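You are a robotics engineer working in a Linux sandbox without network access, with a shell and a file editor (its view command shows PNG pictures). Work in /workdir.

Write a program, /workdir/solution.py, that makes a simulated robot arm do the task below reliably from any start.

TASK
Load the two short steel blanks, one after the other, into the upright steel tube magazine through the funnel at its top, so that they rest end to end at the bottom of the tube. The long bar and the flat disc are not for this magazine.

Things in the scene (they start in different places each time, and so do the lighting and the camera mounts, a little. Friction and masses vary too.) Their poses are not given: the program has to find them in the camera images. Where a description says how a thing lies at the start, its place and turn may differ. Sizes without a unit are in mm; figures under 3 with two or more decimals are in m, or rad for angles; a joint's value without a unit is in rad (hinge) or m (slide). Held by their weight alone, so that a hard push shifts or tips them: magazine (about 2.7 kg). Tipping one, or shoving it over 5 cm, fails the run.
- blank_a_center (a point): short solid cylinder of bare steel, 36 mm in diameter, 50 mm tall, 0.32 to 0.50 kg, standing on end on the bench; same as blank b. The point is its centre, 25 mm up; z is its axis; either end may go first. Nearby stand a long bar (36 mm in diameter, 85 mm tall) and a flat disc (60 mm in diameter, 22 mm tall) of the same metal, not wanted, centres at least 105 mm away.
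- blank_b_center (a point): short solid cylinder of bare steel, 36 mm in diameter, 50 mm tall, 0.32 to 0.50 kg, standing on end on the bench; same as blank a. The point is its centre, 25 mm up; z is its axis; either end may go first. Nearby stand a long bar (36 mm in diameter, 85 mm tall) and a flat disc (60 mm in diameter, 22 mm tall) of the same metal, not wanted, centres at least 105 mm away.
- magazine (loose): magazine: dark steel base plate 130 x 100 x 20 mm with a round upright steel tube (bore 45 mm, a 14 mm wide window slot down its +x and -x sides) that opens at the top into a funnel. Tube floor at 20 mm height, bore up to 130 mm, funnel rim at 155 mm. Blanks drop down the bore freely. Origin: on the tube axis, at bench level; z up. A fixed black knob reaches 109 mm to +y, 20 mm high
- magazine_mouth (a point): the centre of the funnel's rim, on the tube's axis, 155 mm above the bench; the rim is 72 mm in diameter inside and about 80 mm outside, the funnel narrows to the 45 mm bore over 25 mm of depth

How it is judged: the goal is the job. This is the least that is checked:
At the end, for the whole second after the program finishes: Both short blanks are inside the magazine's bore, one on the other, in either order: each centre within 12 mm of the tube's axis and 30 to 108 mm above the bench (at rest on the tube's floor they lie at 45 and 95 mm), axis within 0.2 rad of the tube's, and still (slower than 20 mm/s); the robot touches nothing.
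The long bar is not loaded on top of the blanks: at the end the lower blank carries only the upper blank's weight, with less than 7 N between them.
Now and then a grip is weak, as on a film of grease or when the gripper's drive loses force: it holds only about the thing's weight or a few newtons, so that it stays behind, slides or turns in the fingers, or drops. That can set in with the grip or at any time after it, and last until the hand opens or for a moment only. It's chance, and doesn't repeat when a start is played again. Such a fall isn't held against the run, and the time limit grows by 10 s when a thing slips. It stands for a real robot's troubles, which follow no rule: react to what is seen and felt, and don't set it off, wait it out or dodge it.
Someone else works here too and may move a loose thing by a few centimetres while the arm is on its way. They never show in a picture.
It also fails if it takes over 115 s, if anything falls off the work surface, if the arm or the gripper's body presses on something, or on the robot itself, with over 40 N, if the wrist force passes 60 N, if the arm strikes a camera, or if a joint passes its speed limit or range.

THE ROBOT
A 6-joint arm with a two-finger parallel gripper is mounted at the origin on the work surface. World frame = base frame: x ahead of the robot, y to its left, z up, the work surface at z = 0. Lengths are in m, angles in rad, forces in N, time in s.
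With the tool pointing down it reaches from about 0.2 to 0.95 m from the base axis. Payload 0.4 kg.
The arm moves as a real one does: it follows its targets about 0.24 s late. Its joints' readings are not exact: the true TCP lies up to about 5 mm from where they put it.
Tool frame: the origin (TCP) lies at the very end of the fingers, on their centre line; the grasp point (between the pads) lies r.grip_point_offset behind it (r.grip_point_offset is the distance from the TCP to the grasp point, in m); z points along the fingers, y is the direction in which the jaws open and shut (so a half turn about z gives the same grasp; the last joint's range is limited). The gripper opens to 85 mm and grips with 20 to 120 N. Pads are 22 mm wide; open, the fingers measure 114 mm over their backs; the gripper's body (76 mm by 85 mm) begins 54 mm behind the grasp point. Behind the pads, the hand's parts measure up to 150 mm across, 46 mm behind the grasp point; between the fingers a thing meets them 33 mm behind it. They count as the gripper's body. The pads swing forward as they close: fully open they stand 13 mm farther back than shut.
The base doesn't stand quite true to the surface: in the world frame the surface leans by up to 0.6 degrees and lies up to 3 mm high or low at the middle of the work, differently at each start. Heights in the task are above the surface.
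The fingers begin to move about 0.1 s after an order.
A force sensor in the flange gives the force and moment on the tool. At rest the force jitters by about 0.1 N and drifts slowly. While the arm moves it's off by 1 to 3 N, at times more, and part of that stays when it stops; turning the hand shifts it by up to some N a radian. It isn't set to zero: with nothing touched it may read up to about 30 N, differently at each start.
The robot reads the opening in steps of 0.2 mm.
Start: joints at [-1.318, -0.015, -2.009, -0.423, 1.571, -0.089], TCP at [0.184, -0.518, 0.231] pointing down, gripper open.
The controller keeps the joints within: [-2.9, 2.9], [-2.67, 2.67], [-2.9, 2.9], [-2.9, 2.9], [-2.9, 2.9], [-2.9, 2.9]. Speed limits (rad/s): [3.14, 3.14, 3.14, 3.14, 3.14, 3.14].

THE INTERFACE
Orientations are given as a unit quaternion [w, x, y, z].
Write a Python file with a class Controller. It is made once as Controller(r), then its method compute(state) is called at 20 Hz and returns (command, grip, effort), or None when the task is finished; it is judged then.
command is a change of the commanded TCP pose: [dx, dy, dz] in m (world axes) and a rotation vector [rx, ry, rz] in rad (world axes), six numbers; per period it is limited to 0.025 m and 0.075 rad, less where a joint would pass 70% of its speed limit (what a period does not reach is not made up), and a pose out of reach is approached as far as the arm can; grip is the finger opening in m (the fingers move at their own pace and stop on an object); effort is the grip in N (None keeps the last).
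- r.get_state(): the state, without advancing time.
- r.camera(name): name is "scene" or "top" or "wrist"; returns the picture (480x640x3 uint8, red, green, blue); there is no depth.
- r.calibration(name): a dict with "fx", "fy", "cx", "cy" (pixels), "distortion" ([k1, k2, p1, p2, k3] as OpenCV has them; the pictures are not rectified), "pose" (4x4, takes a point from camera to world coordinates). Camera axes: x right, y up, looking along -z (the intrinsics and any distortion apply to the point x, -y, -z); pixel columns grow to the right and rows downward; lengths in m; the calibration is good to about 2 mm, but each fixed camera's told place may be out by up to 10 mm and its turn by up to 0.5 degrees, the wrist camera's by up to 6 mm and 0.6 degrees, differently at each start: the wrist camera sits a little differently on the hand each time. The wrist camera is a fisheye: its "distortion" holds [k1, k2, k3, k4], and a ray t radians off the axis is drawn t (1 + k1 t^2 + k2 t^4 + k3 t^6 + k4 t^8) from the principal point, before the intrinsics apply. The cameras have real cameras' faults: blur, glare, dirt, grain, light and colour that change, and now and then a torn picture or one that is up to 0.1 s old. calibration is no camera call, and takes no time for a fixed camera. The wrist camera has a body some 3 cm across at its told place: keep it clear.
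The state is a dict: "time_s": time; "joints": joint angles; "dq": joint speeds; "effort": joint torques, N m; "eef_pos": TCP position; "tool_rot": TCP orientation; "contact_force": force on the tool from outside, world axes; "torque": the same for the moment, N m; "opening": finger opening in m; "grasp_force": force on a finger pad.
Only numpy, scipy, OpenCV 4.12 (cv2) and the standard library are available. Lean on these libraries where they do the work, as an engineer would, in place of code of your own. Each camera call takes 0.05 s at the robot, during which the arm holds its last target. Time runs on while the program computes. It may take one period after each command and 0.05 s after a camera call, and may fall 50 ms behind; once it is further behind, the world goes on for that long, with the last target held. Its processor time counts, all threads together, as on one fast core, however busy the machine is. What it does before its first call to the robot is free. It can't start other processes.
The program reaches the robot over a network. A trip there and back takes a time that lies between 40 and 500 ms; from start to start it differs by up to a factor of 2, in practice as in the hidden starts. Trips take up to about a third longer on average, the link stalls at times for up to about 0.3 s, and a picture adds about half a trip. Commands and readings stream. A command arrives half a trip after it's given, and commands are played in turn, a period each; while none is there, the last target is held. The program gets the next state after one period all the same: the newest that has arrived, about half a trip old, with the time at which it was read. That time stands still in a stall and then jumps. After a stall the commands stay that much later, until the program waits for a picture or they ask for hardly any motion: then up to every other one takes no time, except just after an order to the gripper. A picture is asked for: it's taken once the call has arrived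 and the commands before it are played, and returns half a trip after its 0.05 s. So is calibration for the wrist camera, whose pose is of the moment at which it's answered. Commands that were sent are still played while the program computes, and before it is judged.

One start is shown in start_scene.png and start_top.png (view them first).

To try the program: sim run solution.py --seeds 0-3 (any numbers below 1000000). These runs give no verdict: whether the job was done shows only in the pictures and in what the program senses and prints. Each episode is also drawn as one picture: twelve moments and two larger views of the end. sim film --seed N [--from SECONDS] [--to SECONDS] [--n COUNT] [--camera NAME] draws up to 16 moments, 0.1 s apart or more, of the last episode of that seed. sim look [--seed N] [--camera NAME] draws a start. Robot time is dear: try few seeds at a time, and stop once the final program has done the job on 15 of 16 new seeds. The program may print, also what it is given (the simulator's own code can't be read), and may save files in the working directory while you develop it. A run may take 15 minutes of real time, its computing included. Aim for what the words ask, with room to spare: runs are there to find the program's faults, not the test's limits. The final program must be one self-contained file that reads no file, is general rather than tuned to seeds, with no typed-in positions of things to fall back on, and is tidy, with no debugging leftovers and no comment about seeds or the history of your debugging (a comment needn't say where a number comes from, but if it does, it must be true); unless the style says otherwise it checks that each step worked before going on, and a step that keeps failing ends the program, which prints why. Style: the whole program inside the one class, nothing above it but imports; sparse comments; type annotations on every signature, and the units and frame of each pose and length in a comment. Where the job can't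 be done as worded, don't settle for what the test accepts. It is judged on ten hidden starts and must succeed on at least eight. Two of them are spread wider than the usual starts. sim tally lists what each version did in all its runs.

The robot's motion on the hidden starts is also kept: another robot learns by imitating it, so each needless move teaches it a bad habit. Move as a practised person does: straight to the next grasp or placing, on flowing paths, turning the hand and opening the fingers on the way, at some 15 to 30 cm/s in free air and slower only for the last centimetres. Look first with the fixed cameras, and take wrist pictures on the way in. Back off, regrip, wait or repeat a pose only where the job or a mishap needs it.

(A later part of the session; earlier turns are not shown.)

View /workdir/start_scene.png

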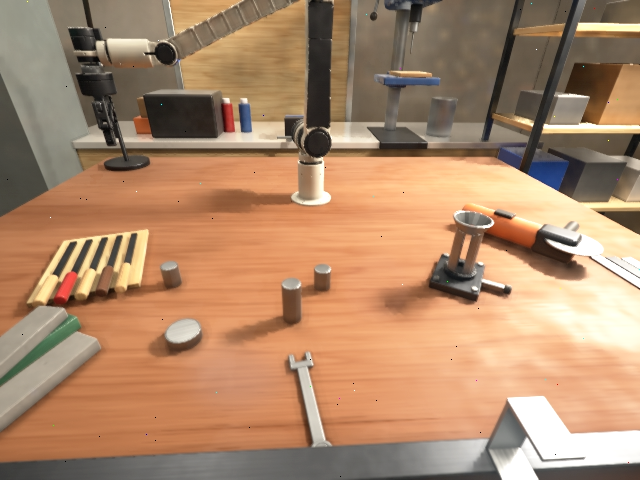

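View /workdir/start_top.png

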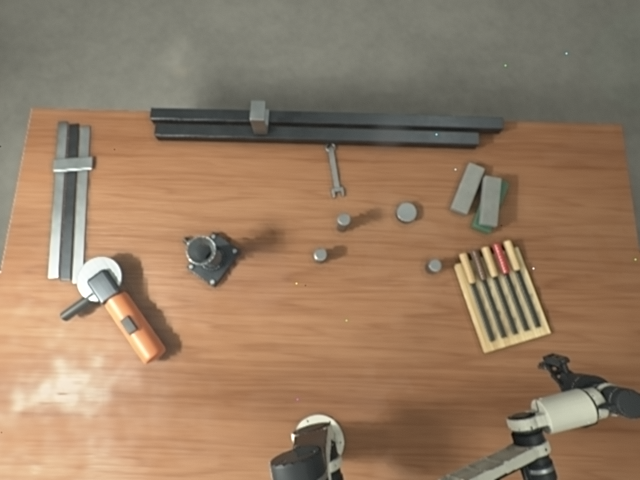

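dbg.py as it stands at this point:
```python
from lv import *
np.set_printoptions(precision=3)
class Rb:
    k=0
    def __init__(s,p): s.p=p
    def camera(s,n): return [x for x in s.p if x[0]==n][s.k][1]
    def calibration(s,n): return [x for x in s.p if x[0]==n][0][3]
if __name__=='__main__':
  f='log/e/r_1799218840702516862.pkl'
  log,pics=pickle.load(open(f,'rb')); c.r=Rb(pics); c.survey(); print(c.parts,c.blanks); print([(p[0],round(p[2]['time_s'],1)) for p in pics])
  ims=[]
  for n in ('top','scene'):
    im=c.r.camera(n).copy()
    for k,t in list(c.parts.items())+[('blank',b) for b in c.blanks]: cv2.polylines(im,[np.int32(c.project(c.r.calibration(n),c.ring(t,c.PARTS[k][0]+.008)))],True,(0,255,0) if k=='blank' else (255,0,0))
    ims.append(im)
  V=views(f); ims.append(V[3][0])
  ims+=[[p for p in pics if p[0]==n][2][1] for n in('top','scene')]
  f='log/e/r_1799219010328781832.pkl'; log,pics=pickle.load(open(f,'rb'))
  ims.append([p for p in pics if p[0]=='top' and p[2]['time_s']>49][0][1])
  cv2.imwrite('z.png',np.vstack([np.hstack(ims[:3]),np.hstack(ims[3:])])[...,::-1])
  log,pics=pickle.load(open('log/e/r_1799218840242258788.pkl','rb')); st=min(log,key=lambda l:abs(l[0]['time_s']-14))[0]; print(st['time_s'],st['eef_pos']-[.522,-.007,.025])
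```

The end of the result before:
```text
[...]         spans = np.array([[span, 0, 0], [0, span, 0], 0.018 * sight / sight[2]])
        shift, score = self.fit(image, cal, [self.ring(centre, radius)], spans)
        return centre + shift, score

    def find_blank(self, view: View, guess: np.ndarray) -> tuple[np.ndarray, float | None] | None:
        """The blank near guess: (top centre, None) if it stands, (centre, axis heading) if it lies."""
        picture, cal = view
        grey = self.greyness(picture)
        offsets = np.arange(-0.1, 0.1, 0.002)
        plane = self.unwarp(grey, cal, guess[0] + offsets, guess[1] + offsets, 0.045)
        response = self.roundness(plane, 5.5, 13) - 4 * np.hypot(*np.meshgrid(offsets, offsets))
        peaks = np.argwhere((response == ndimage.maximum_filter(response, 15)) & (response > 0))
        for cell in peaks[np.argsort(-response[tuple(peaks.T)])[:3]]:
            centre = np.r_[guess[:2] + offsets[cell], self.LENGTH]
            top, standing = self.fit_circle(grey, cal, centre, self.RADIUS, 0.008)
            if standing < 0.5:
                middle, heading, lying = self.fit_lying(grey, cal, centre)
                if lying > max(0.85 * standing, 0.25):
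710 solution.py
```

```bash
cd /workdir; cat > plan.py <<'E'
from dbg import *
log,pics=pickle.load(open(sorted(glob.glob('log/f/r_*'))[0],'rb')); c.r=Rb(pics); c.survey(); c.wrist=[p for p in pics if p[0]=='wrist'][-1][3]
from scipy import ndimage
X,Y=np.meshgrid(c.XS,c.YS,indexing='ij'); m=c.parts['funnel']; base=(c.clutter>0)|(np.hypot(X-m[0],Y-m[1])<.15)
rng=np.random.default_rng(0); out=[]
def run(g):
    z=[c.pos[2]]; mx=np.zeros(2)
    for cmd in g: z.append(c.pos[2]); mx=np.maximum(mx,[np.linalg.norm(cmd[:3]),np.linalg.norm(cmd[3:])])
    return max(z),*mx
while len(out)<150:
    m=np.r_[rng.uniform(.33,.7),rng.uniform(.08,.42),.155]; P=np.c_[rng.uniform(.31,.73,4),rng.uniform(-.37,.1,4)]
    if min(np.linalg.norm(P[i]-P[j]) for i in range(4) for j in range(i))<.105 or np.linalg.norm(P-m[:2],axis=1).min()<.12: continue
    c.clutter=ndimage.distance_transform_edt(base&(np.hypot(X-m[0],Y-m[1])>.07))*c.CELL
    if c.room(P).min()<.025: continue
    c.parts={'funnel':m,'disc':np.r_[P[0],.022],'bar':np.r_[P[1],.085]}; c.blanks=[np.r_[p,.05] for p in P[2:]]
    c.pos=np.array([.184,-.518,.231]); c.rot=c.down(-1.23); r=[];t=[]
    while c.blanks:
        b=c.blanks.pop(0); rot=c.grasp_rotation(b); r.append(run(c.travel(b+.05*c.UP,rot))); c.pos=b-.025*c.UP
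        R1=R.concatenate([rot]); t.append((np.degrees((rot*c.down(np.arctan2(b[1],b[0])).inv()).magnitude()),c.gaps(c.pos[None],R1).min(),c.reachable(c.pos[None],R1)[0]))
        r.append(run(c.travel(*c.funnel_pose(.01),carrying=True))); c.pos=m+.003*c.UP
    t=np.array(t); out.append([*np.max(r,0),t[:,0].max(),t[:,1].min(),t[:,2].min()])
print('max z, step, turn step, yaw off, gap, reachable'); print(np.percentile(out,[0,5,50,80,95,100],axis=0))
E
python3 plan.py
```

```text
max z, step, turn step, yaw off, gap, reachable
[[ 0.231  0.015  0.023  0.     0.013  1.   ]
 [ 0.231  0.015  0.027  0.     0.023  1.   ]
 [ 0.231  0.015  0.036  0.     0.037  1.   ]
 [ 0.231  0.015  0.046 10.     0.058  1.   ]
 [ 0.231  0.015  0.057 55.5    0.085  1.   ]
 [ 0.231  0.015  0.057 90.     0.122  1.   ]]
```

```bash
cd /workdir; sim run solution.py --seeds 1000-1007
```

```text
seed 1000: ran (26.3 s, 0.31 s of it while the program computed)
  peaks (forces smoothed over 0.04 s; joint_speed as a share of its limit): {'wrist_N': 7.44, 'joint_speed': 0.33}; upsets: ['blank_a was moved 30 mm at 2.7 s']
  printed:
    Both blanks are in the magazine.
seed 1001: ran (25.08 s, 0.35 s of it while the program computed)
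  peaks (forces smoothed over 0.04 s; joint_speed as a share of its limit): {'wrist_N': 8.79, 'joint_speed': 0.3}; upsets: ['blank_a was moved 31 mm at 3.8 s']
  printed:
    Both blanks are in the magazine.
seed 1002: ran (25.0 s, 0.23 s of it while the program computed)
  peaks (forces smoothed over 0.04 s; joint_speed as a share of its limit): {'wrist_N': 5.96, 'joint_speed': 0.19}
  printed:
    Both blanks are in the magazine.
seed 1003: ran (25.55 s, 0.27 s of it while the program computed)
  peaks (forces smoothed over 0.04 s; joint_speed as a share of its limit): {'wrist_N': 7.95, 'joint_speed': 0.37}; upsets: ['blank_a was moved 34 mm at 7.9 s']
  printed:
    Both blanks are in the magazine.
seed 1004: ran (24.98 s, 0.33 s of it while the program computed)
  peaks (forces smoothed over 0.04 s; joint_speed as a share of its limit): {'wrist_N': 6.01, 'joint_speed': 0.23}; upsets: ['blank_a was moved 32 mm at 3.5 s']
  printed:
    Both blanks are in the magazine.
seed 1005: ran (24.82 s, 0.28 s of it while the program computed)
  peaks (forces smoothed over 0.04 s; joint_speed as a share of its limit): {'wrist_N': 8.22, 'joint_speed': 0.27}
  printed:
    Both blanks are in the magazine.
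seed 1006: ran (23.84 s, 0.28 s of it while the program computed)
  peaks (forces smoothed over 0.04 s; joint_speed as a share of its limit): {'wrist_N': 6.24, 'joint_speed': 0.23}; upsets: ['blank_a was moved 27 mm at 3.7 s']
  printed:
    Both blanks are in the magazine.
seed 1007: ran (30.13 s, 0.23 s of it while the program computed)
  peaks (forces smoothed over 0.04 s; joint_speed as a share of its limit): {'wrist_N': 6.73, 'joint_speed': 0.29}; upsets: ['blank_a was moved 19 mm at 3.1 s']
  printed:
    The grip slipped.
    Both blanks are in the magazine.
seed 1000 drawn, picture: /workdir/pics/film_65_1000.png
seed 1001 drawn, picture: /workdir/pics/film_65_1001.png
seed 1002 drawn, picture: /workdir/pics/film_65_1002.png
seed 1003 drawn, picture: /workdir/pics/film_65_1003.png
seed 1004 drawn, picture: /workdir/pics/film_65_1004.png
seed 1005 drawn, picture: /workdir/pics/film_65_1005.png
seed 1006 drawn, picture: /workdir/pics/film_65_1006.png
seed 1007 drawn, picture: /workdir/pics/film_65_1007.png
8 run
```

```bash
cd /workdir; sim run solution.py --seeds 1008-1015; python3 - <<'E'
import cv2,glob,numpy as np
ims=[]
for s in range(1000,1016):
    im=cv2.imread(glob.glob(f'pics/film_*_{s}.png')[0]); a=cv2.resize(im[850:970,250:370],(225,225),interpolation=cv2.INTER_CUBIC); b=cv2.resize(im[790:1010,790:1090],(260,225))
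    t=np.hstack([np.uint8(255*(a/255)**.8),b]); cv2.putText(t,str(s),(3,15),0,.5,(0,255,255)); ims.append(t)
cv2.imwrite('z.png',np.vstack([np.hstack(ims[i:i+4]) for i in range(0,16,4)]))
E
```

View /workdir/z.png

```text
seed 1008: ran (26.85 s, 0.21 s of it while the program computed)
  peaks (forces smoothed over 0.04 s; joint_speed as a share of its limit): {'wrist_N': 6.38, 'joint_speed': 0.27}; upsets: ['blank_a was moved 19 mm at 8.5 s']
  printed:
    Both blanks are in the magazine.
seed 1009: ran (32.66 s, 0.31 s of it while the program computed)
  peaks (forces smoothed over 0.04 s; joint_speed as a share of its limit): {'wrist_N': 6.74, 'joint_speed': 0.23}; upsets: ['blank_a was moved 32 mm at 3.3 s']
  printed:
    The grip slipped.
    Both blanks are in the magazine.
seed 1010: ran (23.23 s, 0.24 s of it while the program computed)
  peaks (forces smoothed over 0.04 s; joint_speed as a share of its limit): {'wrist_N': 6.86, 'joint_speed': 0.3}
  printed:
    Both blanks are in the magazine.
seed 1011: ran (28.0 s, 0.15 s of it while the program computed)
  peaks (forces smoothed over 0.04 s; joint_speed as a share of its limit): {'wrist_N': 7.18, 'joint_speed': 0.25}; upsets: ['blank_a was moved 32 mm at 3.6 s']
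  printed:
    Both blanks are in the magazine.
seed 1012: ran (27.45 s, 0.27 s of it while the program computed)
  peaks (forces smoothed over 0.04 s; joint_speed as a share of its limit): {'wrist_N': 6.27, 'joint_speed': 0.22}
  printed:
    Both blanks are in the magazine.
seed 1013: ran (26.68 s, 0.28 s of it while the program computed)
  peaks (forces smoothed over 0.04 s; joint_speed as a share of its limit): {'wrist_N': 7.65, 'joint_speed': 0.31}; upsets: ['blank_a was moved 30 mm at 3.7 s']
  printed:
    Both blanks are in the magazine.
seed 1014: ran (28.57 s, 0.28 s of it while the program computed)
  peaks (forces smoothed over 0.04 s; joint_speed as a share of its limit): {'wrist_N': 6.52, 'joint_speed': 0.22}
  printed:
    Both blanks are in the magazine.
seed 1015: ran (27.27 s, 0.27 s of it while the program computed)
  peaks (forces smoothed over 0.04 s; joint_speed as a share of its limit): {'wrist_N': 6.13, 'joint_speed': 0.24}; upsets: ['blank_a was moved 29 mm at 4.2 s']
  printed:
    Both blanks are in the magazine.
seed 1008 drawn, picture: /workdir/pics/film_73_1008.png
seed 1009 drawn, picture: /workdir/pics/film_73_1009.png
seed 1010 drawn, picture: /workdir/pics/film_73_1010.png
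seed 1011 drawn, picture: /workdir/pics/film_73_1011.png
seed 1012 drawn, picture: /workdir/pics/film_73_1012.png
seed 1013 drawn, picture: /workdir/pics/film_73_1013.png
seed 1014 drawn, picture: /workdir/pics/film_73_1014.png
seed 1015 drawn, picture: /workdir/pics/film_73_1015.png
8 run
```

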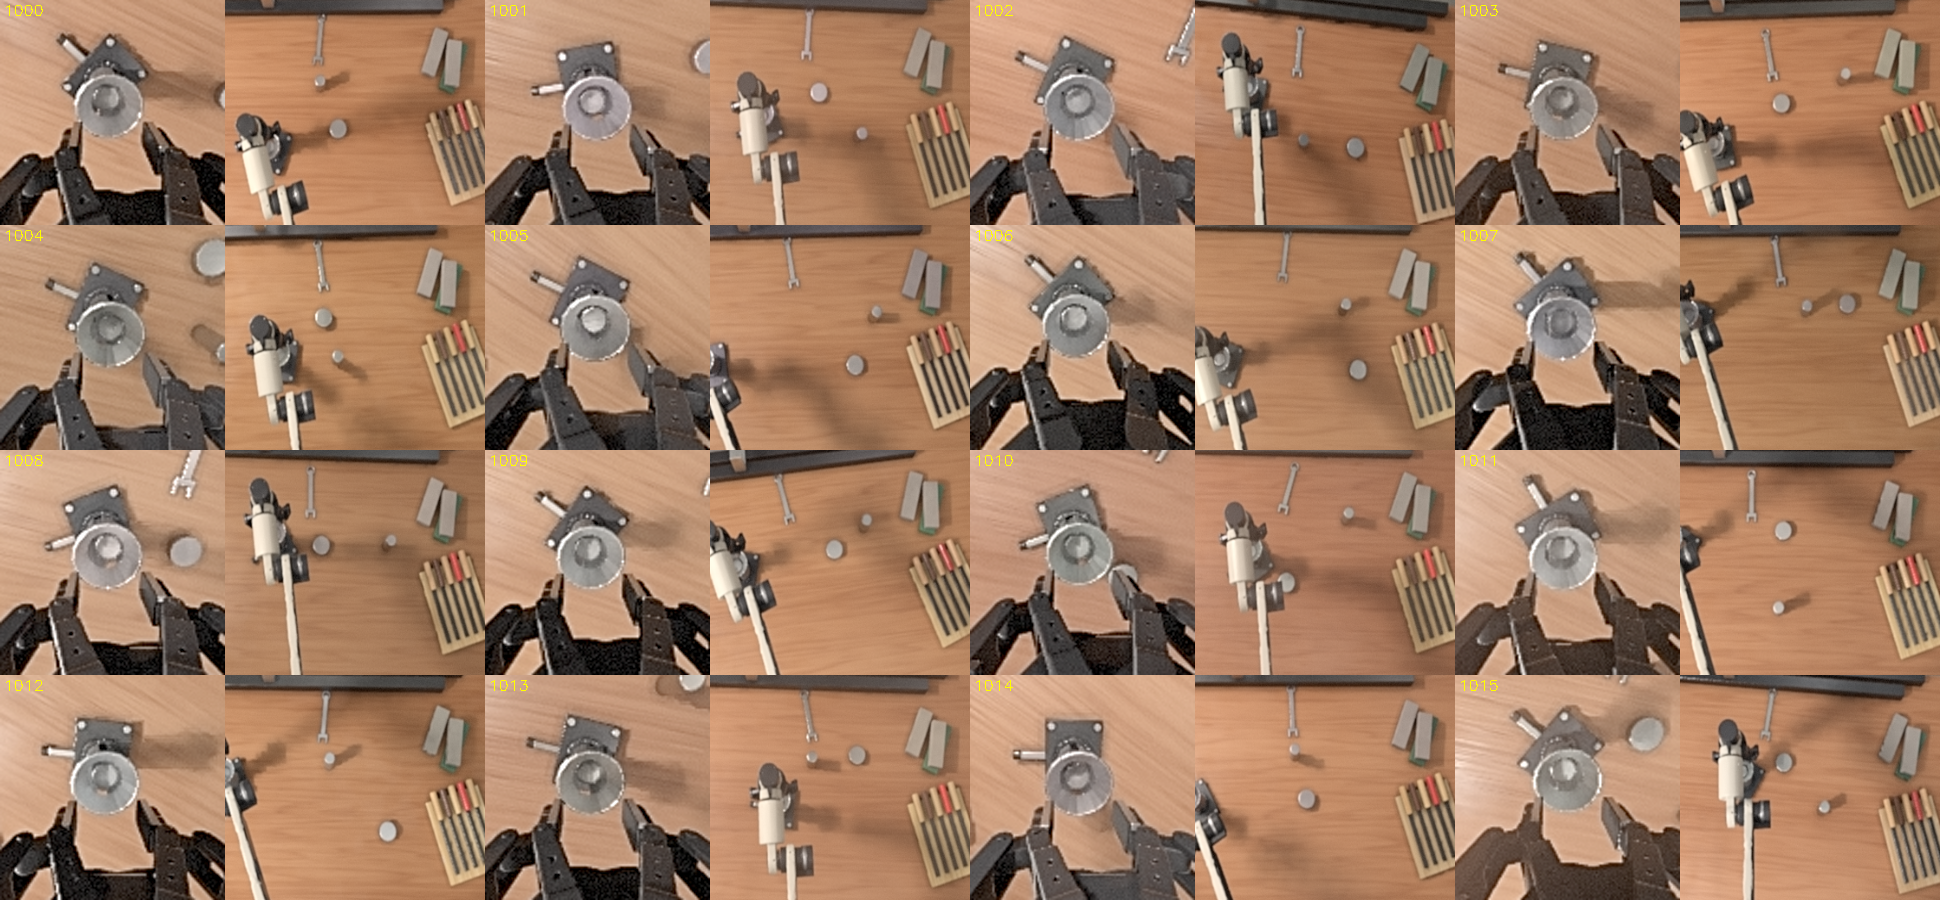

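```bash
cd /workdir; sim tally; grep -nE "open\(|pickle|seed|print\(" solution.py; head -11 solution.py
```

```text
version 1, probe.py: 2 runs, on seeds 0-1; peak wrist force 0 N, highest fall 0 mm
version 2, probe.py: 16 runs, on seeds 2-17; peak wrist force 1 N, highest fall 0 mm
version 3, explore.py: 2 runs, on seeds 0-1; peak wrist force 6 N, highest fall 1 mm
version 4, explore2.py: 3 runs, on seeds 2-4; peak wrist force 18 N, highest fall 0 mm
version 5, dev.py: 4 runs, on seeds 0-3; peak wrist force 6 N, highest fall 98 mm
version 6, dev.py: 8 runs, on seeds 4-11; peak wrist force 7 N, highest fall 160 mm
version 7, dev.py: 4 runs, on seeds 20-23; peak wrist force 33 N, highest fall 166 mm
version 8, dev.py: 6 runs, on seeds 24-29; peak wrist force 8 N, highest fall 100 mm
version 9, dev.py: 8 runs, on seeds 30-37; peak wrist force 9 N, highest fall 164 mm
version 10, dev.py: 4 runs, on seeds 31,37,40-41; peak wrist force 6 N, highest fall 96 mm
version 11, solution.py as it stands: 16 runs, on seeds 1000-1015; peak wrist force 9 N, highest fall 96 mm
60:            print("Both blanks are in the magazine.")
62:            print(f"Stopped: {reason}.")
101:            print("No blank where one was expected.")
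109:            print("The blank lies on its side.")
118:            print("The blank cannot be gripped from straight above.")
135:        print("The grasp failed.")
153:            print("The grip slipped.")
191:            print("The blank did not enter the funnel.")
200:        print("No new blank is seen in the tube.")
from collections.abc import Callable, Generator
from typing import Any

import cv2
import numpy as np
from scipy import ndimage
from scipy.interpolate import BPoly
from scipy.spatial.transform import Rotation


class Controller:
```

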